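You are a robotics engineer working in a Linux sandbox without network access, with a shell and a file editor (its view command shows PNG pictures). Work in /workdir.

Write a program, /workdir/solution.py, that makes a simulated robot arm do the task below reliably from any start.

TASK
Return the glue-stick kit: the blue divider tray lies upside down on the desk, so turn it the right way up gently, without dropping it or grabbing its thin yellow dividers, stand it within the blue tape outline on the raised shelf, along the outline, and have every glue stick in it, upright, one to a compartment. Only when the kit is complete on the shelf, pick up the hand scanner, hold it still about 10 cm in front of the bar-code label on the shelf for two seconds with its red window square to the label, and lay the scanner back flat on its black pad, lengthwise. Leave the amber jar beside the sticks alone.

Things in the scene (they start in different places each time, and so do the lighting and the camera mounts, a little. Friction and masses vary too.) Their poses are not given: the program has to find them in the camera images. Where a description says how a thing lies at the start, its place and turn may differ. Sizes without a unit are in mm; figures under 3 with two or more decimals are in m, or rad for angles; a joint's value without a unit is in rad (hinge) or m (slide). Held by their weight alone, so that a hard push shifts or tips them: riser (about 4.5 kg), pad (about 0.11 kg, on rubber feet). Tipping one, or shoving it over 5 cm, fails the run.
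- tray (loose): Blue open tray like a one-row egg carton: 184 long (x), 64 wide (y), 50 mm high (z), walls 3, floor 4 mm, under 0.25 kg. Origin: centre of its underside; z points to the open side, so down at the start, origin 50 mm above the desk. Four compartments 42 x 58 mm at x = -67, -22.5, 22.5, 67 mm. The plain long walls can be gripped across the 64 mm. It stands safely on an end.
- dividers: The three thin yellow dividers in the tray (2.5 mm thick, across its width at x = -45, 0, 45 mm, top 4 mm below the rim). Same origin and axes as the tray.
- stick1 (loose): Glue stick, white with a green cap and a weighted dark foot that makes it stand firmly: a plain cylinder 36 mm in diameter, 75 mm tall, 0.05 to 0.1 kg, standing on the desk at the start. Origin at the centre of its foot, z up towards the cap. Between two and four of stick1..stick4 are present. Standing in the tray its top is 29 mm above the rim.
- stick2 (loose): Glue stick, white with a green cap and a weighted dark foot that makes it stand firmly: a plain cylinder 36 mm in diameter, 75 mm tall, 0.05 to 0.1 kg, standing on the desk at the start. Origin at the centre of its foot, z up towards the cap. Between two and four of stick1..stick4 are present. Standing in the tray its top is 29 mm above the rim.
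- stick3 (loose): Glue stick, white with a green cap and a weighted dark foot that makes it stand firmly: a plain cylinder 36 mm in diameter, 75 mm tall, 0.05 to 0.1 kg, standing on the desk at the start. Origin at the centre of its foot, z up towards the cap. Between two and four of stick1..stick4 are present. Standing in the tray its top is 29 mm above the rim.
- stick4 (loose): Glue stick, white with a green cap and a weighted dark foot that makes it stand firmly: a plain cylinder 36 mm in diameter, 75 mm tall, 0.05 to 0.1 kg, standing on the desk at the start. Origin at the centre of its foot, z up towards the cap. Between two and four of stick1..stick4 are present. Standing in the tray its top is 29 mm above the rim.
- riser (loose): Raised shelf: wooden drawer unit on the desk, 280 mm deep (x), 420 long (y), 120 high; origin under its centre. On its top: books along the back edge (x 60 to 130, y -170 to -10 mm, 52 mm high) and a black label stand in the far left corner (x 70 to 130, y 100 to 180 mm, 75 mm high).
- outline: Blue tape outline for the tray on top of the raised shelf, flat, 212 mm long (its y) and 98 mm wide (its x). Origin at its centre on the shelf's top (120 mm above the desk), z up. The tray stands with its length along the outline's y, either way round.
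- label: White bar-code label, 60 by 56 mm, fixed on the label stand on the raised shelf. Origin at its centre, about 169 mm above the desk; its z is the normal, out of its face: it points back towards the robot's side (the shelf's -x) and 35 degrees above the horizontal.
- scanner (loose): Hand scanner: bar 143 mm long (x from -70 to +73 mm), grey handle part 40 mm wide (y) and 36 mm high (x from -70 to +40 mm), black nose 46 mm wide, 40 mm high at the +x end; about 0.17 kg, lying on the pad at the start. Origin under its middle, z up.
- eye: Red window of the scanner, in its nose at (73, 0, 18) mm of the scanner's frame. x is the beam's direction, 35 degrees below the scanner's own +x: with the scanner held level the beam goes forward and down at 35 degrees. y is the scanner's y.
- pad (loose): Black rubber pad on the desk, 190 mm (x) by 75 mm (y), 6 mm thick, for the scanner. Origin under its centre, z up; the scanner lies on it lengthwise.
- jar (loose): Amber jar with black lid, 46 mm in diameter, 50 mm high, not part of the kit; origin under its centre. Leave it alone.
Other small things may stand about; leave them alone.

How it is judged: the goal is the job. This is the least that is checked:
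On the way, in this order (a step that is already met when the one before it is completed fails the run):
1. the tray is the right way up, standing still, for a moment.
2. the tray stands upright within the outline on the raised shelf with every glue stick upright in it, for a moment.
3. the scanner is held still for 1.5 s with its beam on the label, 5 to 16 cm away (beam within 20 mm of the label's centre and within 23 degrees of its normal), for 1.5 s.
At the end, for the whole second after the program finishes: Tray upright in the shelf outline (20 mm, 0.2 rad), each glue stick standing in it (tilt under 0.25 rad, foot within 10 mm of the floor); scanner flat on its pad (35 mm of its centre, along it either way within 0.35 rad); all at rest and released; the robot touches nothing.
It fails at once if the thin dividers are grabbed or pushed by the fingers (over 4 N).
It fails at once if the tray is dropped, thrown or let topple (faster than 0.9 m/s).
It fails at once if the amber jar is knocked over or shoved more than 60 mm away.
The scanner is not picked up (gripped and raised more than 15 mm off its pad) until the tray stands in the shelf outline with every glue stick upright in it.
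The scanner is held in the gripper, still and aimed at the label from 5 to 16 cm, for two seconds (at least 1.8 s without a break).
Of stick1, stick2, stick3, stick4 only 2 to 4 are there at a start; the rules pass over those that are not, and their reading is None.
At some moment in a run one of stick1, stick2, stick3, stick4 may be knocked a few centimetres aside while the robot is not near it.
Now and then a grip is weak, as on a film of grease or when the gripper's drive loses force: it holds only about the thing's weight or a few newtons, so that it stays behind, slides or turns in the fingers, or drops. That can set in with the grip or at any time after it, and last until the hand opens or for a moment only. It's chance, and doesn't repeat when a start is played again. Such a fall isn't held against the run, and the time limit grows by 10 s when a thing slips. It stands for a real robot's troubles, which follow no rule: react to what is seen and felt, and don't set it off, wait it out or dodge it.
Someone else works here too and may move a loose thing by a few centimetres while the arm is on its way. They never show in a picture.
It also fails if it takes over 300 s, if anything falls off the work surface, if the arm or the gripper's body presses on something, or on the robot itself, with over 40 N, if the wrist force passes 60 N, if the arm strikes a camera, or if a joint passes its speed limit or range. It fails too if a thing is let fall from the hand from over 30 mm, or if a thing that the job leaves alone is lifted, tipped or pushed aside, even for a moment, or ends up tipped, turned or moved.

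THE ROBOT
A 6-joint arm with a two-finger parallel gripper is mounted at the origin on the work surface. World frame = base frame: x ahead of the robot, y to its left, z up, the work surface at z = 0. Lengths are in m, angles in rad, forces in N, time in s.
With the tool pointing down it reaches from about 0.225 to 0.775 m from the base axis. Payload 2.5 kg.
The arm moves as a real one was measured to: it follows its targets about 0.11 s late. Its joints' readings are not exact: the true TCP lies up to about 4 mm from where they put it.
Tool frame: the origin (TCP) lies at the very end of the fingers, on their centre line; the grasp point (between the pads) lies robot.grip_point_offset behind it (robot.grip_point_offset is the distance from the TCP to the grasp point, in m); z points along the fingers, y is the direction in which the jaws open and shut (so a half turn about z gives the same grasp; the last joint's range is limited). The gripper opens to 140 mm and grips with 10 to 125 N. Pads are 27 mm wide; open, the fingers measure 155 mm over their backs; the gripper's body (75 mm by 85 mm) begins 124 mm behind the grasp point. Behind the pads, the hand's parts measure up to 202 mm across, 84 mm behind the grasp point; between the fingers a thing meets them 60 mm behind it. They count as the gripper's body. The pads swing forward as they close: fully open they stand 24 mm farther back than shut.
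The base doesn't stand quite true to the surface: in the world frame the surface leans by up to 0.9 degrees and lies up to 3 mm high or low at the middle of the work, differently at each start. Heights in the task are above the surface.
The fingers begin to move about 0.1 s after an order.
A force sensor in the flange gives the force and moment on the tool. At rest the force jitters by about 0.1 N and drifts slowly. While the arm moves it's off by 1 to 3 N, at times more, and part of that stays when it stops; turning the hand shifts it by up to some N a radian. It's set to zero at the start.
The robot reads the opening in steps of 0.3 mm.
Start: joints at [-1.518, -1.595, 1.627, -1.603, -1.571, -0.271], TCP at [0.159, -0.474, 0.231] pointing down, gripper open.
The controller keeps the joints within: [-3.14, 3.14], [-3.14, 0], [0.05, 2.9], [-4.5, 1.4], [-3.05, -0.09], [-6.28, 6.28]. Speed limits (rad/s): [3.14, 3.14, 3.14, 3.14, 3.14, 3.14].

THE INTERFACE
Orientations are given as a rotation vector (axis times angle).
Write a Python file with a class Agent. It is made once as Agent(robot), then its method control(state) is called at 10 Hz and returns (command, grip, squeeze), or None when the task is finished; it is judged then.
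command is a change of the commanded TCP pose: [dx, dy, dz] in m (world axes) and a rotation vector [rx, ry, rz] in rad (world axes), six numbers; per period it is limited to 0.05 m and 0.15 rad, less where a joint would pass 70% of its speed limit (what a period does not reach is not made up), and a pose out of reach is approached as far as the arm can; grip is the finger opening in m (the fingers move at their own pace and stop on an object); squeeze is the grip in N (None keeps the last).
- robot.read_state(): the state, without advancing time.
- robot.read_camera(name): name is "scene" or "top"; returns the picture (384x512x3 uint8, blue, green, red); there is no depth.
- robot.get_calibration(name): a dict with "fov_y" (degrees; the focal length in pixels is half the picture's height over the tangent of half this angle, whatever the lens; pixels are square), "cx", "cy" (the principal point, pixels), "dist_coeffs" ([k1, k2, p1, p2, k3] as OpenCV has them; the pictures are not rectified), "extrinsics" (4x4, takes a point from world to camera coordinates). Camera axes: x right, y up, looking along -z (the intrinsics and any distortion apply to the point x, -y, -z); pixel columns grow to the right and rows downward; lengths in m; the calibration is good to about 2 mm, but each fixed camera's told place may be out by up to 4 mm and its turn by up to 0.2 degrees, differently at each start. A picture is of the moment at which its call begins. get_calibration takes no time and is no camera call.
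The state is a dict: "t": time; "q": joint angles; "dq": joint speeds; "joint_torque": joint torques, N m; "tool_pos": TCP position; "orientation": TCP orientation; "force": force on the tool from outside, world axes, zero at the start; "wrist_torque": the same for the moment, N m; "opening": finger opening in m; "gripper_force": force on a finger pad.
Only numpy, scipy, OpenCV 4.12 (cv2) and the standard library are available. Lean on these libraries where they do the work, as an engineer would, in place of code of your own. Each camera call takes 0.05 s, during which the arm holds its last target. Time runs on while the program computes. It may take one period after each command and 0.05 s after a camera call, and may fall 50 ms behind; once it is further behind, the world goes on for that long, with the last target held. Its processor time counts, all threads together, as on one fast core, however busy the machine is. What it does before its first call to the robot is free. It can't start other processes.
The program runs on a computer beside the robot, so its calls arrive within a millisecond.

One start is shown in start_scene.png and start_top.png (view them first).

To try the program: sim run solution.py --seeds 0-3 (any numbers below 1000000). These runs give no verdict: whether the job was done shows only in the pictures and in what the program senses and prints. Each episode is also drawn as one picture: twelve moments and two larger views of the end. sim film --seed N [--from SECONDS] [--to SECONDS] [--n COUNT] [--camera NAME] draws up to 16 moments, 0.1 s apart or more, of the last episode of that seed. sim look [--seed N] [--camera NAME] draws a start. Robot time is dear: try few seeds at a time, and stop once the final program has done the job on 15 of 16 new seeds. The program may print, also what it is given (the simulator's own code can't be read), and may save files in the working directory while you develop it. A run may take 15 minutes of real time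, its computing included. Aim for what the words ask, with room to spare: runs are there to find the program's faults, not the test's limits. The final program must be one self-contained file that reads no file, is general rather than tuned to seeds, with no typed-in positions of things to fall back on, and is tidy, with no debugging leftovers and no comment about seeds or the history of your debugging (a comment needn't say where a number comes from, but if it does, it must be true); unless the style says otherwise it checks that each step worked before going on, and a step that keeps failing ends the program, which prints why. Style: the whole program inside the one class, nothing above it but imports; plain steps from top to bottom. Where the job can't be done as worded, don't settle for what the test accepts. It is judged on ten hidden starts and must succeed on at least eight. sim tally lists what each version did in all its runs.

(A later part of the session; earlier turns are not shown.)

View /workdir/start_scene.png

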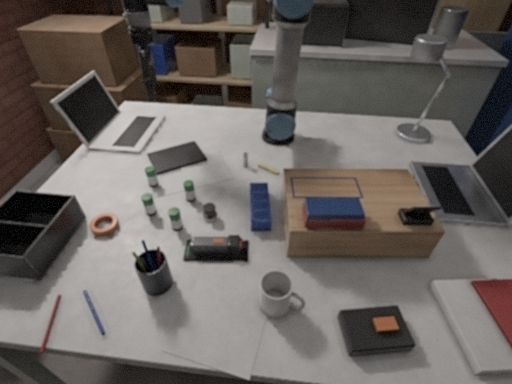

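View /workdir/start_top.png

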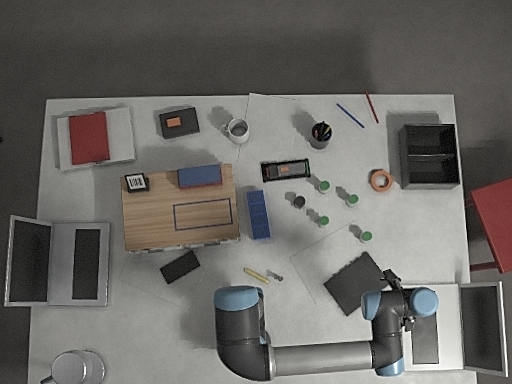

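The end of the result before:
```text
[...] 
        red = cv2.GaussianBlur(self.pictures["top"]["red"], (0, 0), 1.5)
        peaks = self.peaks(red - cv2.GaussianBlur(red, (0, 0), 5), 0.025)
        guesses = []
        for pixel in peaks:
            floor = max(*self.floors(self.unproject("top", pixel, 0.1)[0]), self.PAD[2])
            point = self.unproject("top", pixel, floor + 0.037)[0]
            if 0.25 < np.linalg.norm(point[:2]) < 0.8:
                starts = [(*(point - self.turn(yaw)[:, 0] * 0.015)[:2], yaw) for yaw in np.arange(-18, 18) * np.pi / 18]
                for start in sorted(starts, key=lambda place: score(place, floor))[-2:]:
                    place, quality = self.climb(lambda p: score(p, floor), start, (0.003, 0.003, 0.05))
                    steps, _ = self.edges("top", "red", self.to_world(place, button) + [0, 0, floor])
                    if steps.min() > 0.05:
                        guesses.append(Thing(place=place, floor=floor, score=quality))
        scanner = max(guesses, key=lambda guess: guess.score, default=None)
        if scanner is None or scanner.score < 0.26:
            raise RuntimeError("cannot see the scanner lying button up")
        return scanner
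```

```bash
cd /workdir && cat -n solution.py | sed -n 1,520p
```

```bash
cd /workdir && cat -n solution.py | sed -n 521,1020p
```

```text
     1	from itertools import product
     2	from types import SimpleNamespace as Thing
     3	
     4	import cv2
     5	import numpy as np
     6	from scipy import ndimage
     7	from scipy.optimize import minimize
     8	from scipy.spatial.transform import Rotation
     9	from scipy.special import ndtr
    10	
    11	
    12	class Agent:
    13	    """Returns the glue-stick kit to the shelf, then scans the shelf's label.
    14	
    15	    After every step the arm parks, looks at the desk afresh and picks the next step from what it
    16	    sees. The tray is righted in two quarter turns about the jaws, standing on an end in between.
    17	
    18	    A hand pose is (x, y, z, yaw, lean): the jaws stay level, and a positive lean tips the wrist
    19	    towards the yaw direction. A place is (x, y, yaw). The steps are generators that yield one
    20	    command per control period.
    21	    """
    22	
    23	    CAMERAS = ("top", "scene")
    24	    TRAY = np.array([0.184, 0.064, 0.050])
    25	    POCKETS = (-0.067, -0.0225, 0.0225, 0.067)
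    26	    DIVIDERS = (-0.045, 0.0, 0.045)
    27	    SHELF = np.array([0.280, 0.420, 0.120])
    28	    PAD = np.array([0.190, 0.075, 0.006])
    29	    STICK_RADIUS, STICK_HEIGHT, CAP_MIDDLE = 0.018, 0.075, 0.062
    30	    TRAVEL_HEIGHT = 0.28
    31	    FINGER_GAP = 0.026
    32	
    33	    class Retry(Exception):
    34	        """A step went wrong, and the hand may be opened for a fresh look."""
    35	
    36	    def __init__(self, robot):
    37	        cv2.setNumThreads(1)
    38	        self.robot = robot
    39	        self.lens = {name: self.read_lens(name) for name in self.CAMERAS}
    40	        self.pictures = {}
    41	        self.state = robot.read_state()
    42	        self.sent = self.measured_frame()
    43	        self.pose = np.array([*self.sent[0], np.arctan2(self.sent[1][1, 0], self.sent[1][0, 0]), 0.0])
    44	        self.parking = self.pose.copy()
    45	        self.opening, self.squeeze, self.held_width, self.tightened = 0.09, 30.0, None, False
    46	        self.tray, self.tray_fix, self.placed, self.open_side = None, np.zeros(3), None, np.array([1.0, 0, 0])
    47	        self.sticks, self.stick_count, self.scanned = [], None, False
    48	        self.last_alarm = np.full(3, np.inf)
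    49	        self.steps = self.job()
    50	
    51	    def control(self, state):
    52	        self.state = state
    53	        try:
    54	            return next(self.steps, None)
    55	        except RuntimeError as reason:
    56	            self.say(f"stopping: {reason}")
    57	            return None
    58	
    59	    def say(self, text):
    60	        print(f"{self.state['t']:5.1f} s  {text}")
    61	
    62	    # ------------------------------------------------------------- the job
    63	
    64	    def job(self):
    65	        self.survey()
    66	        tries = {}
    67	        while step := self.next_step():
    68	            tries[step] = tries.get(step, 0) + 1
    69	            if tries[step] > 9:
    70	                raise RuntimeError(f"{step.__name__} keeps failing")
    71	            self.say(step.__name__)
    72	            try:
    73	                yield from step()
    74	            except self.Retry as reason:
    75	                self.say(reason)
    76	                yield from self.release()
    77	            yield from self.park()
    78	            self.look()
    79	        self.say(f"done: {self.stick_count} sticks in the tray, label scanned, scanner on its pad")
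    80	
    81	    def next_step(self):
    82	        fallen = not all(stick.standing for stick in self.sticks)
    83	        if fallen and (self.tray_in_outline() or self.fallen_stick_grasps()):
    84	            return self.stand_stick_up
    85	        if not self.tray_in_outline():
    86	            return self.move_tray if self.tray_grasps() else self.nudge_tray
    87	        if any(stick.pocket is None for stick in self.sticks):
    88	            return self.move_stick
    89	        self.scanner = self.find_scanner()
    90	        if not (self.scanned and self.scanner_on_pad()):
    91	            return self.use_scanner
    92	        return None
    93	
    94	    def tray_in_outline(self):
    95	        offset = self.to_local(self.shelf, (*self.tray.place[:2], 0)) - self.outline
    96	        askew = self.wrap(self.tray.place[2] - self.shelf[2] - np.pi / 2, np.pi)
    97	        return self.tray.upright and np.abs(offset[:2]).max() < 0.011 and abs(askew) < 0.08
    98	
    99	    def scanner_on_pad(self):
   100	        along, across, _ = self.to_local(self.pad, (*self.scanner.place[:2], 0))
   101	        return abs(along) < 0.02 and abs(across) < 0.015 and abs(self.wrap(self.scanner.place[2] - self.pad[2], np.pi)) < 0.15
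   102	
   103	    # ------------------------------------------------------------ the tray
   104	
   105	    def move_tray(self):
   106	        """Carry the tray to the outline, with a quarter turn about the jaws unless it is upright."""
   107	        tray = self.tray
   108	        corners = self.to_world(tray.place, tray.body)
   109	        grasp = yield from self.pick(self.best_option(self.tray_grasps(), "grasp the tray"), tray.size[1], 35, "cool", corners)
   110	        held = self.to_hand(grasp, corners)
   111	        mouth = self.open_side if tray.on_end else np.array([0, 0, 1 if tray.upright else -1])
   112	        mouth = mouth @ self.hand_axes(grasp)
   113	
   114	        outline = self.to_world(self.shelf, self.outline)
   115	        yaw = grasp[3] + self.wrap(self.shelf[2] + np.pi / 2 - grasp[3], np.pi)
   116	        goal = self.pose_standing(held, outline, yaw, -grasp[4])
   117	        height = self.SHELF[2] + np.linalg.norm(held[:, ::2], axis=1).max() + 0.02
   118	        yield from self.move(self.at_height(max(height, self.pose[2])))
   119	        yield from self.move([*goal[:2], height, yaw, grasp[4]])
   120	        yield from self.move([*goal[:2], height, yaw, goal[4]])
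   121	
   122	        for above in (0.04, 0.022):
   123	            slid, turned, _ = yield from self.slip_in_hand([("cool", 1, held)])
   124	            if np.linalg.norm(slid) > 0.015 or abs(turned) > 0.08:
   125	                self.say("the tray has shifted in the hand")
   126	            else:
   127	                level = (self.turn(yaw)[:, 0] @ self.hand_axes(self.pose))[::2]
   128	                slid, turned = level * (slid @ level), 0.0
   129	            held = self.shifted(held, slid, turned)
   130	            mouth = Rotation.from_euler("y", turned).apply(mouth)
   131	            lean = goal[4] + turned
   132	            goal = self.pose_standing(held, outline, yaw, lean if abs(lean) < 1.15 else self.wrap(lean, np.pi / 2))
   133	            if turned:
   134	                yield from self.move([*goal[:2], max(self.pose[2], goal[2] + above), *goal[3:]])
   135	            yield from self.move(goal + [0, 0, above, 0, 0])
   136	        self.open_side = self.hand_axes(goal) @ mouth
   137	        yield from self.set_down(goal[2], 0.014)
   138	        yield from self.release()
   139	        self.placed = outline
   140	
   141	    def tray_grasps(self):
   142	        """Clear grasps on the walls near the middle: leaning, so that the tray can be turned, if there is room."""
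   143	        tray = self.tray
   144	        obstacles = self.obstacles(self.sticks)
   145	        options = []
   146	        for side, lean, shift in product((0, np.pi), (np.pi / 4, 0), np.arange(-5, 6) * 0.015):
   147	            yaw = self.wrap(tray.place[2] + side)
   148	            if lean and (tray.upright or (tray.on_end and self.turn(yaw)[:, 0] @ self.open_side < 0)):
   149	                continue
   150	            if lean and tray.on_end:
   151	                point = (tray.size[0] / 2 - 0.016, 0, tray.size[2] / 2 + shift)
   152	            else:
   153	                point = (0 if tray.on_end else shift, 0, tray.size[2] - (0.016 if lean else 0.008))
   154	            point = self.to_world((*tray.place[:2], yaw), point) + [0, 0, tray.floor]
   155	            pose = self.pose_putting([0, 0, -self.robot.grip_point_offset], point, yaw, lean)
   156	            room = self.clearance(pose, tray.size[1] + self.FINGER_GAP, obstacles)
   157	            merit = min(room, 0.016) - 0.1 * abs(shift) - 0.001 * abs(yaw) - (0 if lean else 0.009)
   158	            if room > 0.003:
   159	                options.append((merit, pose))
   160	        return options
   161	
   162	    def nudge_tray(self):
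   163	        """The open hand does not fit beside the tray: push it by one end with shut fingers, veering off the shelf."""
   164	        tray = self.tray
   165	        obstacles = self.obstacles(self.sticks)
   166	        edge = np.array(list(product(np.linspace(-0.5, 0.5, 9), (-0.5, 0.5), [0.5]))) * tray.size + [0, 0, tray.floor]
   167	        options = []
   168	        for side, veer in product((0, np.pi), (0.025, 0.012, 0)):
   169	            place = (*tray.place[:2], tray.place[2] + side)
   170	            away = np.sign(self.to_local(self.shelf, (*place[:2], 0))[1]) * self.turn(self.shelf[2])[:, 1]
   171	            push = self.turn(place[2]) @ (-0.05, 0, 0) + veer * away
   172	            start = np.array([*self.to_world(place, (tray.size[0] / 2 + 0.02, 0, tray.floor + 0.027)),
   173	                              self.wrap(place[2] + np.pi / 2, np.pi), 0])
   174	            pushed = self.to_world(place, edge) + push
   175	            room = min(self.clearance(start, 0, obstacles), self.distance(pushed, obstacles) - 0.008)
   176	            if room > 0 and np.linalg.norm(pushed[:, :2], axis=1).min() > 0.3 and not tray.on_end:
   177	                options.append((veer - 0.1 * push[0], (start, push + self.turn(place[2]) @ (-0.012, 0, 0))))
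   178	        start, push = self.best_option(options, "grasp or push the tray")
   179	        yield from self.approach(start, 0.002, "cool", self.to_world(tray.place, tray.body), 0)
   180	        for share in np.linspace(0, 1, 25):
   181	            yield from self.command(start + [*(push * share), 0, 0])
   182	        yield from self.move(start + [*(push * 0.9), 0, 0])
   183	
   184	    @staticmethod
   185	    def best_option(options, purpose):
   186	        """The choice with the highest merit, of (merit, choice) pairs."""
   187	        if not options:
   188	            raise RuntimeError(f"there is no room to {purpose}")
   189	        return max(options, key=lambda option: option[0])[1]
   190	
   191	    # ---------------------------------------------------------- the sticks
   192	
   193	    def move_stick(self):
   194	        """Stand a loose stick in a free compartment, lining it up in the scene camera."""
   195	        stick, grasp = self.plan_stick_grasp()
   196	        pocket = next(k for k in (1, 2, 0, 3) if all(other.pocket != k for other in self.sticks))
   197	        seat = self.to_world(self.tray.place, (self.POCKETS[pocket], 0, self.tray.floor + 0.004))
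   198	        corners = self.to_world(self.tray.place, self.tray.body)
   199	        tray_seen = self.locate("cool", corners)
   200	        grasp = yield from self.pick(grasp, 2 * self.STICK_RADIUS, 25, "green", stick.cap)
   201	
   202	        foot = np.array([0, 0, stick.floor - grasp[2]])
   203	        yaw = grasp[3] + self.wrap(self.tray.place[2] - grasp[3], np.pi)
   204	        yield from self.move(self.at_height(self.TRAVEL_HEIGHT))
   205	        yield from self.move([seat[0], seat[1] - 0.075, self.TRAVEL_HEIGHT, yaw, 0])
   206	        yield from self.look_on()
   207	        backdrop = self.pictures["scene"]["light"]
   208	        yield from self.move([*seat[:2], self.TRAVEL_HEIGHT, yaw, 0])
   209	        for trust, above in ((1.0, 0.08), (0.5, 0.056)):
   210	            yield from self.look_on()
   211	            if self.has_moved("cool", corners, tray_seen):
   212	                yield from self.put_stick_aside(stick, self.to_hand(grasp, stick.body), 0)
   213	                raise self.Retry("the tray has been moved")
   214	            foot += trust * self.stick_in_hand(self.pose[:3] + foot, backdrop)
   215	            yield from self.move([*(seat - foot + [0, 0, above]), yaw, 0])
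   216	
   217	        goal = np.array([*(seat - foot), yaw, 0])
   218	        for nudge in (0, 0.003, -0.003, 0.006, -0.006):
   219	            yield from self.move(goal + [*self.turn(yaw) @ (nudge, 0, 0.056), 0, 0])
   220	            yield from self.wait(0.2)
   221	            if not (yield from self.feel_down(goal[2] + 0.034, 0.0012, 2.5)):
   222	                yield from self.set_down(goal[2], 0.006)
   223	                yield from self.release(0.016)
   224	                return
   225	            self.say("the stick caught on an edge")
   226	            yield from self.move(self.at_height(goal[2] + 0.056))
   227	        yield from self.put_stick_aside(stick, self.to_hand(grasp, stick.body), 0)
   228	        raise self.Retry("the stick does not go in")
   229	
   230	    def plan_stick_grasp(self):
   231	        """The loose stick and the jaw direction with the most room around the fingers."""
   232	        options = []
   233	        for stick in self.sticks:
   234	            if stick.pocket is None:
   235	                obstacles = self.obstacles_for(stick)
   236	                for yaw in np.arange(-12, 0) * np.pi / 12:
   237	                    pose = np.array([*stick.place[:2], stick.floor + self.STICK_HEIGHT - 0.02, yaw, 0])
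   238	                    room = self.clearance(pose, 2 * self.STICK_RADIUS + self.FINGER_GAP, obstacles)
   239	                    if room > -0.004:
   240	                        options.append((min(room, 0.03) - 0.003 * abs(yaw + np.pi / 2), (stick, pose)))
   241	        return self.best_option(options, "grasp a stick")
   242	
   243	    def stand_stick_up(self):
   244	        """Take a fallen stick from its cap's side and turn it upright, or first lay it where that can be done."""
   245	        stick, grasp, gap = self.best_option(self.fallen_stick_grasps(), "grasp the fallen stick")
   246	        grasp = yield from self.pick(grasp, 2 * self.STICK_RADIUS, 35, "green", stick.cap, gap, creep=0.018)
   247	        lean = grasp[4] - stick.tilt
   248	        yield from self.put_stick_aside(stick, self.to_hand(grasp, stick.body), lean if lean > -1.1 else grasp[4])
   249	
   250	    def fallen_stick_grasps(self):
   251	        options = []
   252	        for stick in self.sticks:
   253	            if stick.standing:
   254	                continue
   255	            obstacles = self.obstacles_for(stick)
   256	            for share, back, gap in product((0.5, 0.35, 0), (0.012, 0, 0.024, 0.036), (self.FINGER_GAP, 0.012)):
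   257	                yaw, lean = stick.place[2], share * stick.tilt
   258	                point = stick.cap.mean(axis=0) - back * self.stick_axes(yaw, stick.tilt)[:, 2]
   259	                pose = self.pose_putting([0, 0, -0.008], point, yaw, lean)
< truncated 80 characters >f.STICK_RADIUS + gap, obstacles)
   261	                if room > -0.003:
   262	                    options.append((min(room, 0.008) + 0.012 * share + 0.3 * gap, (stick, pose, gap)))
   263	        return options
   264	
   265	    def put_stick_aside(self, stick, held, lean):
   266	        """Set the held stick down on one of the desk spots that the kit took up at the start."""
   267	        obstacles = self.obstacles_for(stick)
   268	        options = []
   269	        for spot, yaw in product(self.spare_spots, np.arange(-6, 6) * np.pi / 6):
   270	            pose = self.pose_standing(held, (*spot, 0), yaw, lean)
   271	            room = min(self.clearance([*pose[:4], tipped], 2 * self.STICK_RADIUS + self.FINGER_GAP, obstacles)
   272	                       for tipped in (lean, np.pi / 4))
   273	            room = min(room, self.distance(self.from_hand(pose, held), obstacles))
   274	            if room > 0:
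   275	                options.append((min(room, 0.04) - 0.003 * abs(yaw - self.pose[3]), pose))
   276	        goal = self.best_option(options, "put the stick down")
   277	        yield from self.move(self.at_height(max(self.pose[2], self.TRAVEL_HEIGHT)))
   278	        yield from self.move([*goal[:2], self.pose[2], *goal[3:]])
   279	        yield from self.move(goal + [0, 0, 0.03, 0, 0])
   280	        yield from self.settle()
   281	        yield from self.set_down(goal[2] - 0.005, 0.02)
   282	        yield from self.release()
   283	
   284	    # --------------------------------------------------------- the scanner
   285	
   286	    def use_scanner(self):
   287	        """Scan the label unless that is done, and lay the scanner on its pad."""
   288	        scanner = self.scanner
   289	        parts = [self.to_world(scanner.place, part) + [0, 0, scanner.floor] for part in self.scanner_parts()]
   290	        grasp = np.array([*self.to_world(scanner.place, (0.003, 0, scanner.floor + 0.012)), scanner.place[2], 0])
   291	        grasp = yield from self.pick(grasp, 0.040, 50, "red", parts[1])
   292	        as_gripped = [self.to_hand(grasp, part) for part in parts]
   293	        self.held_parts, self.level_lean = as_gripped, 0.0
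   294	        yield from self.move(self.at_height(self.TRAVEL_HEIGHT - 0.03))
   295	        if not self.scanned:
   296	            yield from self.scan_label()
   297	
   298	        yaw = grasp[3] + self.wrap(self.pad[2] - grasp[3], np.pi)
   299	        pad = (*self.pad[:2], self.PAD[2])
   300	        yield from self.move([*pad[:2], self.pose[2], yaw, self.level_lean])
   301	        if not self.level_lean:
   302	            self.held_parts = as_gripped
   303	        yield from self.move(self.at_height(0.11))
   304	        yield from self.scanner_sits_still(outline_weight=1.0, slack=0.016)
   305	        goal = self.pose_standing(self.held_parts[0], pad, yaw, self.level_lean)
   306	        yield from self.move(goal + [0, 0, 0.022, 0, 0])
   307	        yield from self.set_down(goal[2], 0.012)
   308	        yield from self.release()
   309	
   310	    def scan_label(self):
   311	        """Hold the window 10 cm before the label; that counts if the scanner has not shifted in the hand meanwhile."""
   312	        yield from self.move(self.aiming_pose() + [0, 0, 0.03, 0, 0])
   313	        yield from self.scanner_sits_still()
   314	        for _ in range(3):
   315	            yield from self.move(self.aiming_pose())
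   316	            yield from self.wait(2.5)
   317	            self.scanned = yield from self.scanner_sits_still()
   318	            if self.scanned:
   319	                break
   320	        self.photograph("top")
   321	        self.pad = self.find_pad()
   322	        yield from self.move(self.at_height(self.pose[2] + 0.03))
   323	
   324	    def aiming_pose(self):
   325	        """With the scanner level, its beam runs along the label's normal."""
   326	        slope = np.radians(35)
   327	        spot = self.to_world(self.shelf, self.label + 0.1 * np.array([-np.cos(slope), 0, np.sin(slope)]))
   328	        bar = self.held_parts[0]
   329	        return self.pose_standing(bar, spot - self.turn(self.shelf[2]) @ (0.0715, 0, 0.018), self.shelf[2], self.level_lean)
   330	
   331	    def scanner_sits_still(self, outline_weight=0.2, slack=0.0):
   332	        """Note how the scanner sits in the hand, and tell whether that is as before."""
   333	        slid, turned, score = yield from self.slip_in_hand(zip(("dark", "red", "red"), (outline_weight, 1, 1), self.held_parts))
   334	        if score < 0.09 or abs(self.level_lean + turned) > 1.0:
   335	            self.say("cannot make out the scanner in the hand")
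   336	            return False
   337	        if abs(turned) > 0.11:
   338	            self.say("the scanner has turned in the hand")
   339	        else:
   340	            # So small a turn is within the noise, but the window's place is sure.
   341	            window = self.held_parts[2].mean(axis=0)
   342	            slid, turned = (self.shifted(window, slid, turned) - window)[::2], 0.0
   343	        if turned or np.linalg.norm(slid) > slack:
   344	            self.held_parts = [self.shifted(part, slid, turned) for part in self.held_parts]
   345	            self.level_lean += turned
   346	        return not turned and np.linalg.norm(slid) < 0.006
   347	
   348	    # -------------------------------------------------------------- motion
   349	
   350	    def measured_frame(self):
   351	        return self.state["tool_pos"].copy(), Rotation.from_rotvec(self.state["orientation"]).as_matrix()
   352	
   353	    def command(self, pose):
   354	        """Send the hand to a pose for one period, and see that it still holds what it held."""
   355	        self.pose = np.asarray(pose, float)
   356	        (position, axes), self.sent = self.sent, (self.pose[:3], self.hand_axes(self.pose))
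   357	        swing = Rotation.from_matrix(self.sent[1] @ axes.T).as_rotvec()
   358	        yield np.r_[self.sent[0] - position, swing], self.opening, self.squeeze * (2 if self.tightened else 1)
   359	        if self.held_width:
   360	            self.tightened = self.tightened or not self.grip_is_firm()
   361	            if self.state["opening"] < self.held_width - 0.008:
   362	                raise self.Retry("it slipped out of the hand")
   363	
   364	    def grip_is_firm(self):
   365	        return self.state["gripper_force"] > 0.6 * self.squeeze
   366	
   367	    def wait(self, seconds):
   368	        for _ in range(round(seconds * 10)):
   369	            yield from self.command(self.pose)
   370	
   371	    def settle(self):
   372	        """Come to rest, and make up for anything that the controller has cut from the commands."""
   373	        yield from self.wait(0.3)
   374	        position, axes = self.measured_frame()
   375	        if np.linalg.norm(position - self.sent[0]) > 0.002 or np.abs(axes - self.sent[1]).max() > 0.01:
   376	            yield from self.wait(0.2)
   377	            self.sent = self.measured_frame()
   378	            yield from self.wait(0.6)
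   379	
   380	    def look_on(self):
   381	        yield from self.settle()
   382	        self.photograph("scene")
   383	
   384	    def at_height(self, z):
   385	        return np.array([*self.pose[:2], z, *self.pose[3:]])
   386	
   387	    def move(self, goal):
   388	        """A straight, eased move, slow enough for every joint."""
   389	        start, way = self.pose, np.asarray(goal) - self.pose
   390	        angles = np.array([self.joints(start + way * share) for share in np.linspace(0, 1, 11)])
   391	        swing = 10 * np.abs(self.wrap(np.diff(angles, axis=0))).max()
   392	        distance, angle = np.linalg.norm(way[:3]), np.linalg.norm(way[3:])
   393	        seconds = max(distance / 0.32, angle / 0.8, swing / 1.15, 2.4 * distance ** 0.5, angle ** 0.5)
   394	        for share in np.linspace(0, 1, int(np.ceil(10 * seconds)) + 1)[1:]:
   395	            yield from self.command(start + way * share ** 2 * (3 - 2 * share))
   396	
   397	    def feel_down(self, lowest, step, limit):
   398	        """Go down in steps until something pushes back; tells whether it did."""
   399	        forces = [self.state["force"][2]]
   400	        while self.pose[2] > lowest + 1e-6:
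   401	            yield from self.command(self.at_height(max(self.pose[2] - step, lowest)))
   402	            if self.state["force"][2] - np.median(forces) > limit:
   403	                yield from self.command(self.at_height(self.state["tool_pos"][2] + 0.0003))
   404	                return True
   405	            forces.append(self.state["force"][2])
   406	        return False
   407	
   408	    def set_down(self, expected, doubt):
   409	        """Lower the hand until it meets the surface, creeping through the heights at which that is expected."""
   410	        if not (yield from self.feel_down(expected + doubt, 0.002, 4)):
   411	            yield from self.feel_down(expected - doubt, 0.0008, 2.5)
   412	
   413	    def work_fingers(self, opening):
   414	        """Open or close slowly enough not to flick anything."""
   415	        for width in np.linspace(self.state["opening"], opening, 6)[1:]:
   416	            self.opening = width
   417	            yield from self.wait(0.1)
   418	
   419	    def approach(self, goal, opening, colour, mark, creep):
   420	        """Come down at a thing if its coloured mark has not moved, creeping where the fingertips may meet the surface."""
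   421	        before = self.locate(colour, mark)
   422	        self.opening = opening
   423	        hover = mark[:, 2].max() + 0.05
   424	        height = max(hover, self.TRAVEL_HEIGHT)
   425	        if self.pose[2] < height:
   426	            yield from self.move(self.at_height(height))
   427	        yield from self.move([*goal[:2], height, *goal[3:]])
   428	        yield from self.move(self.at_height(hover))
   429	        yield from self.look_on()
   430	        if self.has_moved(colour, mark, before):
   431	            raise self.Retry("it has been moved")
   432	        if (yield from self.feel_down(goal[2] + creep, 0.003, 5)):
   433	            raise self.Retry("the fingers met something on the way down")
   434	        if (yield from self.feel_down(goal[2], 0.001, 3)):
   435	            yield from self.command(self.at_height(self.pose[2] + 0.003))
   436	
   437	    def pick(self, grasp, width, squeeze, colour, mark, gap=FINGER_GAP, creep=0.008):
   438	        """Grip a thing and lift it a little. Returns the pose at which it was gripped."""
   439	        self.squeeze = squeeze
   440	        yield from self.approach(grasp, width + gap, colour, mark, creep)
   441	        grasp = self.pose
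   442	        for _ in range(3):
   443	            yield from self.work_fingers(width - 0.006)
   444	            self.opening = 0.0
   445	            yield from self.wait(0.3)
   446	            if abs(self.state["opening"] - width) > 0.006:
   447	                raise self.Retry(f"the fingers closed to {self.state['opening'] * 1000:.0f} mm")
   448	            self.held_width = self.state["opening"]
   449	            while self.grip_is_firm() and self.pose[2] < grasp[2] + 0.011:
   450	                yield from self.command(self.at_height(self.pose[2] + 0.003))
   451	            if self.grip_is_firm():
   452	                return grasp
   453	            self.say("the grip is weak: setting down and gripping again")
   454	            yield from self.feel_down(grasp[2], 0.001, 4)
   455	            yield from self.release()
   456	            yield from self.feel_down(grasp[2], 0.003, 5)
   457	        raise self.Retry("the grip stays weak")
   458	
   459	    def release(self, gap=FINGER_GAP):
   460	        self.held_width, self.tightened = None, False
   461	        if self.opening == 0:
   462	            yield from self.work_fingers(self.state["opening"] + gap)
   463	            yield from self.wait(0.2)
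   464	
   465	    def park(self):
   466	        """Rise clear, above a tray on end if the hand is near one, and swing out of the cameras' way."""
   467	        tall = self.tray.on_end or (self.pose[4] and self.pose[2] > self.SHELF[2])
   468	        clear = self.at_height(max(self.pose[2], self.SHELF[2] + self.TRAY[0] + 0.04 if tall else self.TRAVEL_HEIGHT))
   469	        yield from self.move(clear if self.within_reach(clear) else [*clear[:4], 0])
   470	        yield from self.move([*self.parking[:2], self.pose[2], *self.parking[3:]])
   471	        yield from self.settle()
   472	
   473	    # ------------------------------------------------------------ geometry
   474	
   475	    @staticmethod
   476	    def turn(yaw):
   477	        c, s = np.cos(yaw), np.sin(yaw)
   478	        return np.array([[c, -s, 0], [s, c, 0], [0, 0, 1]])
   479	
   480	    @staticmethod
   481	    def wrap(angle, period=2 * np.pi):
   482	        return (angle + period / 2) % period - period / 2
   483	
   484	    @staticmethod
   485	    def box(size, foot=(0, 0, 0)):
   486	        return np.array(list(product((-0.5, 0.5), (-0.5, 0.5), (0, 1)))) * size + foot
   487	
   488	    @staticmethod
   489	    def cylinder(radius, bottom, top):
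   490	        angles = np.repeat(np.arange(16) * np.pi / 8, 2)
   491	        return np.c_[radius * np.cos(angles), radius * np.sin(angles), np.tile((bottom, top), 16)]
   492	
   493	    def to_world(self, place, points):
   494	        return np.asarray(points) @ self.turn(place[2]).T + [place[0], place[1], 0]
   495	
   496	    def to_local(self, place, points):
   497	        return (np.asarray(points) - [place[0], place[1], 0]) @ self.turn(place[2])
   498	
   499	    def stick_axes(self, yaw, tilt):
   500	        c, s = np.cos(tilt), np.sin(tilt)
   501	        return self.turn(yaw) @ np.array([[c, 0, s], [0, 1, 0], [-s, 0, c]])
   502	
   503	    def hand_axes(self, pose):
   504	        return self.stick_axes(pose[3], pose[4]) * [1, -1, -1]
   505	
   506	    def from_hand(self, pose, points):
   507	        return np.asarray(points) @ self.hand_axes(pose).T + pose[:3]
   508	
   509	    def to_hand(self, pose, points):
   510	        return (points - pose[:3]) @ self.hand_axes(pose)
   511	
   512	    def joints(self, pose):
   513	        """The arm's angles for a hand pose, up to constant offsets; the elbow reads 0 when it is out of reach."""
   514	        shoulder, upper, fore, offset, link, tool = 0.1625, 0.425, 0.3922, 0.1333, 0.0997, 0.3434
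   515	        fingers = self.hand_axes(pose)[:, 2]
   516	        wrist = pose[:3] - tool * fingers
   517	        base = np.arctan2(wrist[1], wrist[0]) - np.arcsin(min(offset / np.linalg.norm(wrist[:2]), 1))
   518	        (out, _, up), fingers = wrist @ self.turn(base), fingers @ self.turn(base)
   519	        pitch = np.arctan2(fingers[0], -fingers[2])
   520	        out, up = out - link * np.cos(pitch), up - link * np.sin(pitch) - shoulder
```

```text
   521	        elbow = np.arccos(np.clip((out ** 2 + up ** 2 - upper ** 2 - fore ** 2) / (2 * upper * fore), -1, 1))
   522	        lift = -np.arctan2(up, out) - np.arctan2(fore * np.sin(elbow), upper + fore * np.cos(elbow))
   523	        return np.array([base, lift, elbow, -pitch - lift - elbow, np.arcsin(fingers[1]), base - pose[3]])
   524	
   525	    def within_reach(self, pose):
   526	        return 0.35 < self.joints(np.asarray(pose))[2] < 2.65
   527	
   528	    def pose_putting(self, point, target, yaw, lean):
   529	        """The hand pose that brings a point of the hand's frame to a target."""
   530	        return np.array([*(target - self.from_hand([0, 0, 0, yaw, lean], point)), yaw, lean])
   531	
   532	    def pose_standing(self, held, spot, yaw, lean):
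   533	        """The hand pose that rests a held body on a spot."""
   534	        body = self.from_hand([0, 0, 0, yaw, lean], held)
   535	        return np.array([*np.subtract(spot, [*body[:, :2].mean(axis=0), body[:, 2].min()]), yaw, lean])
   536	
   537	    def shifted(self, held, slid, turned):
   538	        """Points in the hand after sliding between the pads and turning about the grasp point."""
   539	        pivot = np.array([0, 0, -self.robot.grip_point_offset])
   540	        return (held - pivot) @ self.stick_axes(0, turned).T + pivot + [slid[0], 0, slid[1]]
   541	
   542	    def stick_part(self, cap_centre, yaw, tilt, low, high):
   543	        """The part of a stick between two distances from its foot."""
   544	        part = self.cylinder(self.STICK_RADIUS, low - self.CAP_MIDDLE, high - self.CAP_MIDDLE)
   545	        return part @ self.stick_axes(yaw, tilt).T + cap_centre
   546	
   547	    def scanner_parts(self):
   548	        """The scanner's bar, its orange button and its red window."""
   549	        return (self.box((0.143, 0.042, 0.037), (0.0015, 0, 0)), self.box((0.03, 0.02, 0), (0.015, 0, 0.037)),
   550	                self.box((0.006, 0.036, 0.01), (0.074, 0, 0.019)))
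   551	
   552	    def obstacles(self, loose):
   553	        fixed = [((0, 0), self.SHELF), ((0.095, -0.09), (0.07, 0.16, 0.172)), ((0.1, 0.14), (0.06, 0.08, 0.195))]
   554	        fixed = [Thing(place=(*self.to_world(self.shelf, (*at, 0))[:2], self.shelf[2]), size=np.array(size), floor=0, round=False)
   555	                 for at, size in fixed]
   556	        scanner = Thing(place=self.pad, size=np.array([0.17, 0.065, 0.046]), floor=0, round=False)
   557	        return [*fixed, scanner, *self.bystanders, *loose]
   558	
   559	    def obstacles_for(self, stick):
   560	        return self.obstacles([self.tray, *(other for other in self.sticks if other is not stick)])
   561	
   562	    def distance(self, points, obstacles):
   563	        """The least distance from points to upright boxes and cylinders; negative inside."""
   564	        gaps = []
   565	        for thing in obstacles:
   566	            flat = np.abs(self.to_local(thing.place, points)[:, :2])
   567	            if thing.round:
   568	                beside = np.linalg.norm(flat, axis=1) - thing.size[0] / 2
   569	            else:
   570	                beside = (flat - thing.size[:2] / 2).max(axis=1)
   571	            gaps.append(np.maximum(beside, points[:, 2] - thing.floor - thing.size[2]).min())
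   572	        return min(gaps)
   573	
   574	    def clearance(self, pose, opening, obstacles):
   575	        """The room around the hand; negative also when out of reach."""
   576	        if not (self.within_reach(pose) and self.within_reach([*pose[:2], self.TRAVEL_HEIGHT, *pose[3:]])):
   577	            return -1.0
   578	        half = opening / 2
   579	        back = np.r_[0:0.14:0.01, 0.14:0.41:0.03]
   580	        stations = (0, 0.035, 0.07, 0.09, 0.18, 0.2, 0.4)
   581	        wide = np.interp(back, stations, (half + 0.008, half + 0.014, half + 0.03, max(half + 0.031, 0.068), 0.068, 0.045, 0.06))
   582	        thick = np.interp(back, stations, (0.014, 0.014, 0.014, 0.019, 0.04, 0.045, 0.06))
   583	        hand = np.vstack([np.c_[thick * a, wide * b, -back] for a, b in product((-1, 0, 1), (-1, -0.8, 0.8, 1))])
   584	        return self.distance(self.from_hand(pose, hand), obstacles)
   585	
   586	    # ------------------------------------------------------------- cameras
   587	
   588	    def read_lens(self, name):
   589	        told = self.robot.get_calibration(name)
   590	        focal = 192 / np.tan(np.radians(told["fov_y"]) / 2)
   591	        frame = np.diag([1.0, -1.0, -1.0]) @ np.asarray(told["extrinsics"])[:3]
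   592	        return Thing(matrix=np.array([[focal, 0, told["cx"]], [0, focal, told["cy"]], [0, 0, 1]]),
   593	                     distortion=np.asarray(told["dist_coeffs"], float),
   594	                     axes=frame[:, :3], rotvec=cv2.Rodrigues(frame[:, :3])[0],
   595	                     centre=-frame[:, :3].T @ frame[:, 3])
   596	
   597	    def project(self, name, points):
   598	        lens = self.lens[name]
   599	        points = np.reshape(points, (-1, 3)) - lens.centre
   600	        return cv2.projectPoints(points, lens.rotvec, np.zeros(3), lens.matrix, lens.distortion)[0][:, 0]
   601	
   602	    def unproject(self, name, pixels, height):
   603	        lens = self.lens[name]
   604	        flat = cv2.undistortPoints(np.reshape(pixels, (-1, 1, 2)).astype(float), lens.matrix, lens.distortion)
   605	        rays = np.c_[flat[:, 0], np.ones(len(flat))] @ lens.axes
   606	        return lens.centre + rays * (height - lens.centre[2]) / rays[:, 2:]
   607	
   608	    def photograph(self, *names):
   609	        """Average a few pictures, balance them on the grey desk and split them into colour maps."""
   610	        for name in names:
   611	            picture = np.mean([self.robot.read_camera(name) for _ in range(3)], axis=0, dtype=np.float32)
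   612	            middle = picture[120:320:3, 100:420:3].reshape(-1, 3)
   613	            plain = middle[(np.ptp(middle, axis=1) < 30) & (middle[:, 1] > 80)]
   614	            b, g, r = cv2.split(picture / np.median(plain, axis=0))
   615	            light = (b + g + r) / 3
   616	            self.pictures[name] = {"blue": b - g, "green": g - np.maximum(r, b), "red": r - g, "warm": r - b,
   617	                                   "light": light, "dark": -light, "cool": b - r}
   618	
   619	    def sample(self, name, colour, pixels):
   620	        return ndimage.map_coordinates(self.pictures[name][colour], pixels.T[::-1], order=1, mode="nearest")
   621	
   622	    def edges(self, name, colour, points):
   623	        """For each side of a convex body's silhouette: how much more colour lies inside than outside, and its length."""
   624	        corners = cv2.convexHull(self.project(name, points).astype(np.float32))[:, 0].astype(float)
   625	        sides = np.roll(corners, -1, axis=0) - corners
   626	        lengths = np.linalg.norm(sides, axis=1) + 1e-9
   627	        along = np.linspace(0, 1, int(np.clip(lengths.max() / 12, 1, 4)) * 6 + 1)[1::2]
   628	        rim = corners[:, None] + along[:, None] * sides[:, None]
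   629	        outward = 1.3 * (sides[:, ::-1] * [1, -1] / lengths[:, None])[:, None]
   630	        inside, outside = self.sample(name, colour, np.reshape([rim - outward, rim + outward], (-1, 2))).reshape(
   631	            2, len(corners), -1).mean(axis=2)
   632	        return inside - outside, lengths
   633	
   634	    def contrast(self, name, colour, points):
   635	        steps, lengths = self.edges(name, colour, points)
   636	        return steps @ lengths / lengths.sum()
   637	
   638	    @staticmethod
   639	    def climb(score, start, steps):
   640	        """The nearby parameters with the highest score, and that score."""
   641	        start, steps = np.asarray(start, float), np.asarray(steps, float)
   642	        simplex = np.vstack([np.zeros(len(start)), np.eye(len(start))])
   643	        best = minimize(lambda u: -score(start + u * steps), simplex[0], method="Nelder-Mead",
   644	                        options={"initial_simplex": simplex, "xatol": 0.03, "fatol": 1e-3, "maxfev": 200})
   645	        return start + best.x * steps, -best.fun
   646	
   647	    def fit(self, colour, body, place):
   648	        """Slide and turn a body until its silhouette lies on the colour's edges in the top picture."""
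   649	        return self.climb(lambda p: self.contrast("top", colour, self.to_world(p, body)), place, (0.004, 0.004, 0.05))
   650	
   651	    @staticmethod
   652	    def peaks(image, least):
   653	        """Pixels (column, row) of the local maxima."""
   654	        return np.argwhere((image == cv2.dilate(image, np.ones((9, 9)))) & (image > least))[:, ::-1]
   655	
   656	    def patches(self, mask, height):
   657	        """The patches of a mask of the top picture, as rectangles lying at the given height."""
   658	        found = []
   659	        for contour in cv2.findContours(mask.astype(np.uint8), cv2.RETR_LIST, cv2.CHAIN_APPROX_SIMPLE)[0]:
   660	            if cv2.contourArea(contour) >= 8:
   661	                points = self.unproject("top", contour, height)[:, :2].astype(np.float32)
   662	                (x, y), (a, b), angle = cv2.minAreaRect(points)
   663	                yaw = self.wrap(np.radians(angle) + (np.pi / 2 if b > a else 0), np.pi)
   664	                if 0.25 < np.hypot(x, y) < 0.9:
   665	                    found.append(Thing(place=np.array([x, y, yaw]), size=np.array([max(a, b), min(a, b)]),
   666	                                       area=cv2.contourArea(points)))
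   667	        return found
   668	
   669	    def patch_of_size(self, mask, height, size, what):
   670	        def misfit(patch):
   671	            return np.abs(patch.size / size - 1).max() + abs(patch.area / np.prod(size) - 1) / 2
   672	
   673	        best = min(self.patches(mask, height), key=misfit, default=None)
   674	        if best is None or misfit(best) > 0.4:
   675	            raise RuntimeError(f"cannot see the {what}")
   676	        return best
   677	
   678	    def locate(self, colour, body):
   679	        """How far from the given points the scene camera sees a body, in x and y."""
   680	        def score(shift):
   681	            return self.contrast("scene", colour, body + [*shift, 0])
   682	
   683	        return self.climb(score, (0, 0), (0.006, 0.004))[0]
   684	
   685	    def has_moved(self, colour, body, before):
   686	        """Whether a body has left its place; if it was there after all at the last alarm, the arm's shadow is allowed for."""
   687	        centre = body.mean(axis=0)
   688	        limit = 0.016 if np.linalg.norm(centre - self.last_alarm) < 0.004 else 0.008
   689	        if np.linalg.norm(self.locate(colour, body) - before) < limit:
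   690	            return False
   691	        self.last_alarm = centre
   692	        return True
   693	
   694	    # ---------------------------------------------------------- perception
   695	
   696	    def survey(self):
   697	        """The first look, which also finds what is fixed on the shelf and where the desk is free."""
   698	        self.photograph(*self.CAMERAS)
   699	        self.find_shelf()
   700	        self.find_outline()
   701	        self.find_label()
   702	        self.pad = self.find_scanner().place
   703	        self.interpret()
   704	        self.spare_spots = [self.to_world(self.tray.place, (x, 0, 0))[:2] for x in (-0.05, 0, 0.05)]
   705	        self.spare_spots += [stick.place[:2] for stick in self.sticks]
   706	
   707	    def look(self):
   708	        self.photograph(*self.CAMERAS)
   709	        self.interpret()
   710	        if self.placed is not None and np.linalg.norm(self.placed[:2] - self.tray.place[:2]) < 0.018:
   711	            self.calibrate()
   712	        self.placed = None
   713	
   714	    def interpret(self):
   715	        self.find_shelf()
   716	        self.pad = self.find_pad()
   717	        self.tray = self.find_tray()
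   718	        self.sticks = self.find_sticks()
   719	        self.bystanders = self.find_bystanders()
   720	
   721	    def find_shelf(self):
   722	        top = self.SHELF[2]
   723	        warm, blue = self.pictures["top"]["warm"], self.pictures["top"]["blue"]
   724	        wood = (warm > 0.1) & (blue < -0.22 * warm)
   725	        x, y, yaw = self.patch_of_size(wood, top, self.SHELF[1::-1], "shelf").place
   726	        board = self.box(self.SHELF * [1, 1, 0], (0, 0, top))
   727	        self.shelf = self.fit("warm", board, (x, y, self.wrap(yaw + np.pi / 2, np.pi)))[0]
   728	
   729	    def fit_tape(self, name, place):
   730	        inner, outer = (self.box((length, length - 0.114, 0), (0, 0, self.SHELF[2])) for length in (0.194, 0.218))
   731	        return self.climb(lambda p: self.contrast(name, "warm", self.to_world(p, inner))
   732	                          - self.contrast(name, "warm", self.to_world(p, outer)), place, (0.004, 0.004, 0.03))[0]
   733	
   734	    def find_outline(self):
   735	        """The outline in the shelf's frame. Both cameras see its y well, so they are made to meet half way."""
   736	        warm = self.pictures["top"]["warm"]
   737	        wood = (warm > 0.1) & (warm > 0.8 * cv2.dilate(warm, np.ones((9, 9))))
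   738	        above = self.fit_tape("top", self.patch_of_size(wood, self.SHELF[2], (0.19, 0.075), "tape outline").place)
   739	        self.outline = self.to_local(self.shelf, (*above[:2], self.SHELF[2]))
   740	        disagreement = self.fit_tape("scene", above)[1] - above[1]
   741	        self.lens["top"].centre[1] += disagreement / 2
   742	        self.lens["scene"].centre[1] -= disagreement / 2
   743	        self.shelf[1] += disagreement / 2
   744	
   745	    def find_label(self):
   746	        """The label's centre in the shelf's frame: a white square on the black stand."""
   747	        square = Rotation.from_euler("y", -55, degrees=True).apply(self.box((0.056, 0.060, 0))) + [0, 0, 0.169]
   748	        spot, score = self.climb(lambda p: self.contrast("top", "light", self.to_world(self.shelf, square + [*p, 0])),
   749	                                 (0.1, 0.14), (0.004, 0.004))
   750	        if score < 0.1:
   751	            raise RuntimeError("cannot see the label")
   752	        self.label = np.array([*spot, 0.169])
   753	
   754	    def find_pad(self):
   755	        """The black pad, near where it was last thought to be."""
   756	        body = self.box(self.PAD)
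   757	        shifts = np.arange(-6, 7) * 0.007
   758	        starts = [self.pad + shift for shift in product(shifts, shifts, (-0.08, 0, 0.08))]
   759	        start = max(starts, key=lambda place: self.contrast("top", "dark", self.to_world(place, body)))
   760	        return self.fit("dark", body, start)[0]
   761	
   762	    def floors(self, point):
   763	        """The heights on which a thing seen at about this place may rest."""
   764	        outside = (np.abs(self.to_local(self.shelf, point)[:2]) - self.SHELF[:2] / 2).max()
   765	        return [height for height, possible in ((0.0, outside > -0.02), (self.SHELF[2], outside < 0.02)) if possible]
< truncated lines 246-273 >
...tray.score < 0.13:
   794	            raise RuntimeError("cannot see the tray")
   795	        tray.on_end = tray.size[2] == self.TRAY[0]
   796	        tray.upright = tray.size[2] == self.TRAY[2] and self.shows_inside(tray)
   797	        if tray.upright and tray.floor:
   798	            tray.place += self.tray_fix
   799	            if self.tray and self.tray.upright:
   800	                drift = np.r_[tray.place[:2] - self.tray.place[:2], 0.1 * self.wrap(tray.place[2] - self.tray.place[2], np.pi)]
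   801	                tray.place = self.tray.place if np.linalg.norm(drift) < 0.004 else tray.place
   802	        return tray
   803	
   804	    def across_tray(self, colour, place, height, stations):
   805	        """The mean colour, seen from above, of lines across the tray."""
   806	        points = self.to_world(place, list(product(stations, np.linspace(-0.024, 0.024, 9), [height])))
   807	        return self.sample("top", colour, self.project("top", points)).reshape(len(stations), -1).mean(axis=1)
   808	
   809	    def shows_inside(self, tray):
   810	        """Yellow dividers or green caps show that the open side is up."""
   811	        blue = [self.across_tray("blue", tray.place, tray.floor + 0.04, s).mean() for s in (self.POCKETS, self.DIVIDERS)]
   812	        caps = self.across_tray("green", tray.place, tray.floor + 0.075, self.POCKETS)
   813	        return blue[0] - blue[1] > 0.02 or caps.max() > 0.03
   814	
   815	    def calibrate(self):
   816	        """The jaws centred the tray that they set down, which shows the top camera's error in that direction."""
   817	        across = self.turn(self.shelf[2])[:, 0]
   818	        error = across * ((self.placed[:2] - self.tray.place[:2]) @ across[:2])
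   819	        if self.tray.upright:
   820	            # Beside the blue tape the tray's edge blurs, so this part of the error is the tray's alone.
   821	            self.tray.place += error
   822	            self.tray_fix += error
   823	            if all(stick.pocket is None for stick in self.sticks):
   824	                self.find_dividers()
   825	        else:
   826	            self.lens["top"].centre += error
   827	        self.interpret()
   828	
   829	    def find_dividers(self):
   830	        """Fix the empty tray lengthwise, and the scene camera in height, by the dividers' visible faces."""
   831	        along, across, _ = self.turn(self.tray.place[2]).T
   832	        toward = np.sign(across[:2] @ (self.lens["scene"].centre[:2] - self.tray.place[:2]))
   833	        face = [(side, y * toward, self.tray.floor + z) for side in (-0.00125, 0.00125)
   834	                for y, z in ((-0.029, 0.046), (0.024, 0.046), (-0.029, 0.0))]
   835	        dividers = [self.to_world(self.tray.place, np.add(face, (x, 0, 0))) for x in self.DIVIDERS]
   836	
   837	        def score(p):
   838	            return sum(self.contrast("scene", colour, divider + along * p[0] + [0, 0, p[1]])
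   839	                       for divider in dividers for colour in ("light", "warm"))
   840	
   841	        start = max(product(np.arange(-3, 4) * 0.004, repeat=2), key=score)
   842	        sideways, up = self.climb(score, start, (0.002, 0.002))[0]
   843	        self.tray.place += along * sideways
   844	        self.tray_fix += along * sideways
   845	        self.lens["scene"].centre[2] -= up + 0.003  # The faces are brightest at their base, which draws the fit down.
   846	
   847	    def slip_in_hand(self, parts):
   848	        """How a held thing, given as (colour, weight, points) parts, has slid and turned in the fingers."""
   849	        parts = list(parts)
   850	        yield from self.look_on()
   851	
   852	        def score(p):
   853	            return sum(weight * self.contrast("scene", colour, self.from_hand(self.pose, self.shifted(points, p[:2], p[2])))
   854	                       for colour, weight, points in parts) * (1 - 2 * np.hypot(p[0], p[1]))
   855	
   856	        starts = sorted(product((-0.02, 0, 0.02), (-0.012, 0, 0.012), np.arange(-7, 8) * 0.2), key=score)[-2:]
   857	        best, quality = max((self.climb(score, start, (0.005, 0.005, 0.05)) for start in [*starts, (0, 0, 0)]),
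   858	                            key=lambda fitted: fitted[1])
   859	        return best[:2], best[2], quality
   860	
   861	    def stick_in_hand(self, foot, backdrop):
   862	        """Where the held stick's foot really is: its offset along the pads and upwards.
   863	
   864	        The lower part of the stick, white with a dark foot and any shading, is drawn over the
   865	        picture taken just before it arrived and shifted until it matches the present picture.
   866	        """
   867	        sight = foot - self.lens["scene"].centre
   868	        lateral = np.array([-sight[1], sight[0], 0]) / np.linalg.norm(sight[:2])
   869	        slope = -sight[2] / np.linalg.norm(sight[:2])
   870	        u, w = np.mgrid[-0.034:0.0341:0.002, -0.046:0.0221:0.002].reshape(2, -1)
   871	        pixels = self.project("scene", foot + np.outer(u, lateral) + np.outer(w, (0, 0, 1)))
   872	        seen = self.sample("scene", "light", pixels)
   873	        behind = ndimage.map_coordinates(backdrop, pixels.T[::-1], order=1)
   874	
   875	        def match(p):
   876	            side = (u - p[0]) / self.STICK_RADIUS
   877	            bulge = np.sqrt(np.clip(1 - side ** 2, 0, None))
   878	            height = w - p[1] + self.STICK_RADIUS * slope * bulge
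   879	            cover = ndtr((1 - np.abs(side)) * self.STICK_RADIUS / 0.0025) * ndtr(height / 0.0035)
   880	            white = cover * ndtr((height - 0.008) / 0.0035)
   881	            layers = np.c_[(1 - cover) * behind, white, white * side.clip(-1, 1), white * bulge]
   882	            rest = seen - 0.15 * (cover - white)
   883	            return -np.std(rest - layers @ np.linalg.lstsq(layers, rest)[0]) * 10
   884	
   885	        start = max(product(np.arange(-3, 4) * 0.004, np.arange(-6, 4) * 0.004), key=match)
   886	        sideways, up = self.climb(match, start, (0.002, 0.002))[0]
   887	        pads = self.turn(self.pose[3])[:, 0]
   888	        return pads * sideways / (pads @ lateral) + [0, 0, up]
   889	
   890	    def find_sticks(self):
   891	        """Green caps from above; the scene camera tells whether each is as high as a standing stick's."""
   892	        green = cv2.GaussianBlur(self.pictures["top"]["green"], (0, 0), 1.5)
   893	        caps = []
   894	        for pixel in self.peaks(green, 0.03):
   895	            point = self.unproject("top", pixel, 0.07)[0]
   896	            if 0.15 < np.linalg.norm(point[:2]) < 0.9:
   897	                caps.append((self.contrast("top", "green", self.cylinder(self.STICK_RADIUS, 0, 0.005) + point), pixel))
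   898	        caps.sort(key=lambda cap: -cap[0])
   899	        if self.stick_count is None:
   900	            self.stick_count = sum(sharpness > 0.6 * caps[0][0] for sharpness, _ in caps)
   901	        if len(caps) < max(self.stick_count, 2):
   902	            raise RuntimeError("cannot see all the glue sticks")
   903	        sticks = []
   904	        for _, pixel in caps[:self.stick_count]:
   905	            stick = self.standing_stick(pixel)
   906	            along, across, _ = self.to_local(self.tray.place, (*stick.place[:2], 0))
   907	            over_tray = self.tray.upright and abs(along) < 0.1 and abs(across) < 0.04
   908	            if over_tray and abs(across) < 0.02:
   909	                stick.pocket = next((k for k, centre in enumerate(self.POCKETS) if abs(along - centre) < 0.012), None)
   910	            known = any(old.standing and np.linalg.norm(old.place - stick.place) < 0.004 for old in self.sticks)
   911	            if not known and (over_tray or stick.score < 0.03):
   912	                fallen = self.fallen_stick(pixel)
   913	                # Across the tray a stick has its cap as high as one standing in it, but it shows its white body.
   914	                astray = over_tray and (stick.pocket is None or fallen.body_shows > 0.3)
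   915	                higher = fallen.cap[:, 2].mean() - stick.cap[:, 2].mean()
   916	                if astray or (over_tray and higher > 0.025) or (stick.score < 0.03 and abs(higher) > 0.02):
   917	                    stick = fallen
   918	            sticks.append(stick)
   919	        return sticks
   920	
   921	    def standing_stick(self, pixel):
   922	        guesses = []
   923	        for floor in self.floors(self.unproject("top", pixel, 0.13)[0]):
   924	            lid = self.cylinder(self.STICK_RADIUS, floor + 0.064, floor + self.STICK_HEIGHT)
   925	            spot = self.climb(lambda p: self.contrast("top", "green", lid + [*p, 0]),
   926	                              self.unproject("top", pixel, floor + 0.07)[0, :2], (0.004, 0.004))[0]
   927	            stick = self.new_stick(np.array([*spot, floor + self.CAP_MIDDLE]), 0.0, 0.0)
   928	            shift = self.climb(lambda p: self.contrast("scene", "green", stick.cap + [*p, 0]), (0, 0), (0.005, 0.003))[0]
   929	            stick.score = self.contrast("scene", "green", stick.cap + [*shift.clip(-0.015, 0.015), 0])
   930	            guesses.append(stick)
   931	        return max(guesses, key=lambda guess: guess.score)
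   932	
   933	    def fallen_stick(self, pixel):
   934	        """Fit a stick at any height and slant: green cap, white body and dark foot in both pictures."""
   935	        def score(p):
   936	            parts = (("green", 1, 0.049, 0.075), ("light", 0.1, 0.008, 0.049), ("dark", 0.15, 0, 0.008))
   937	            return sum(weight * self.contrast(name, colour, self.stick_part(p[:3], p[3], p[4], low, high))
   938	                       for colour, weight, low, high in parts for name in self.CAMERAS)
   939	
   940	        line = [self.unproject("top", pixel, height)[0] for height in np.arange(0.01, 0.25, 0.008)]
   941	        greens = self.sample("scene", "green", self.project("scene", line))
   942	        centres = [line[k] for k in np.argsort(greens * (greens == ndimage.maximum_filter1d(greens, 7)))[-2:]]
   943	        starts = [(*centre, yaw, tilt) for centre, yaw, tilt in product(centres, np.arange(-9, 9) * np.pi / 9, (0.7, 1.1, 1.57))]
   944	        best, quality = max((self.climb(score, start, (0.004, 0.004, 0.004, 0.1, 0.1)) for start in sorted(starts, key=score)[-2:]),
   945	                            key=lambda fitted: fitted[1])
   946	        for floor in self.floors(best[:3]):
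   947	            if abs(best[2] - floor - self.STICK_RADIUS) < 0.018:
   948	                best[:3] = self.unproject("top", self.project("top", best[:3]), floor + self.STICK_RADIUS)[0]
   949	                best[4] = np.pi / 2
   950	        stick = self.new_stick(best[:3], self.wrap(best[3] + (np.pi if best[4] < 0 else 0)), max(abs(best[4]), 0.01))
   951	        stick.score = quality
   952	        stick.body_shows = self.contrast("top", "light", self.stick_part(best[:3], *best[3:], 0.008, 0.049))
   953	        return stick
   954	
   955	    def new_stick(self, cap_centre, yaw, tilt):
   956	        body = self.stick_part(cap_centre, yaw, tilt, 0, self.STICK_HEIGHT)
   957	        size = np.ptp(self.to_local((0, 0, yaw), body), axis=0)
   958	        return Thing(place=np.array([*body[:, :2].mean(axis=0), yaw]), size=size, floor=body[:, 2].min(), round=not tilt,
   959	                     standing=not tilt, pocket=None, tilt=tilt, body=body,
   960	                     cap=self.stick_part(cap_centre, yaw, tilt, 0.049, self.STICK_HEIGHT))
   961	
   962	    def find_bystanders(self):
   963	        """What the hand must stay clear of: the jar, by its round black lid, and any dark pot."""
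   964	        light = self.pictures["top"]["light"]
   965	        spots = cv2.GaussianBlur(light, (0, 0), 7) - cv2.GaussianBlur(light + 2 * self.pictures["top"]["green"], (0, 0), 3.5)
   966	        lid = self.cylinder(0.022, 0.04, 0.05)
   967	        lids = []
   968	        for point in self.unproject("top", self.peaks(spots, 0.05), 0.05):
   969	            if 0.3 < np.linalg.norm(point[:2]) < 0.8:
   970	                spot = self.climb(lambda p: self.contrast("top", "dark", lid + [*p, 0]), point[:2], (0.004, 0.004))[0]
   971	                roundness = np.percentile(self.edges("top", "dark", lid + [*spot, 0])[0], 25)
   972	                if all(np.linalg.norm(spot - stick.place[:2]) > 0.025 for stick in self.sticks):
   973	                    lids.append((roundness, *spot))
   974	        things = [Thing(place=(x, y, 0), size=np.array([0.046, 0.046, 0.05]), floor=0, round=True)
   975	                  for roundness, x, y in lids if roundness > 0.75 * max(lids)[0]]
   976	        for patch in self.patches(light < 0.42, 0.1):
   977	            if 0.06 < patch.size[1] and patch.size[0] < min(0.14, 1.7 * patch.size[1]) and self.floors((*patch.place[:2], 0)) == [0]:
   978	                things.append(Thing(place=patch.place, size=np.array([0.11, 0.11, 0.17]), floor=0, round=True))
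   979	        return things
   980	
   981	    def find_scanner(self):
   982	        """The orange button, the red window ahead of it and the grey back of the handle."""
   983	        _, button, window = self.scanner_parts()
   984	        handle = self.box((0.11, 0.04, 0), (-0.015, 0, 0.036))
   985	
   986	        def score(place, floor):
   987	            return sum(weight * self.contrast("top", colour, self.to_world(place, part) + [0, 0, floor]) for weight, colour, part
   988	                       in ((2, "red", button), (2, "red", window), (0.5, "light", handle)))
   989	
   990	        red = cv2.GaussianBlur(self.pictures["top"]["red"], (0, 0), 1.5)
   991	        peaks = self.peaks(red - cv2.GaussianBlur(red, (0, 0), 5), 0.025)
   992	        guesses = []
   993	        for pixel in peaks:
   994	            floor = max(*self.floors(self.unproject("top", pixel, 0.1)[0]), self.PAD[2])
   995	            point = self.unproject("top", pixel, floor + 0.037)[0]
   996	            if 0.25 < np.linalg.norm(point[:2]) < 0.8:
   997	                starts = [(*(point - self.turn(yaw)[:, 0] * 0.015)[:2], yaw) for yaw in np.arange(-18, 18) * np.pi / 18]
   998	                for start in sorted(starts, key=lambda place: score(place, floor))[-2:]:
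   999	                    place, quality = self.climb(lambda p: score(p, floor), start, (0.003, 0.003, 0.05))
  1000	                    steps, _ = self.edges("top", "red", self.to_world(place, button) + [0, 0, floor])
  1001	                    if steps.min() > 0.05:
  1002	                        guesses.append(Thing(place=place, floor=floor, score=quality))
  1003	        scanner = max(guesses, key=lambda guess: guess.score, default=None)
  1004	        if scanner is None or scanner.score < 0.26:
  1005	            raise RuntimeError("cannot see the scanner lying button up")
  1006	        return scanner
```

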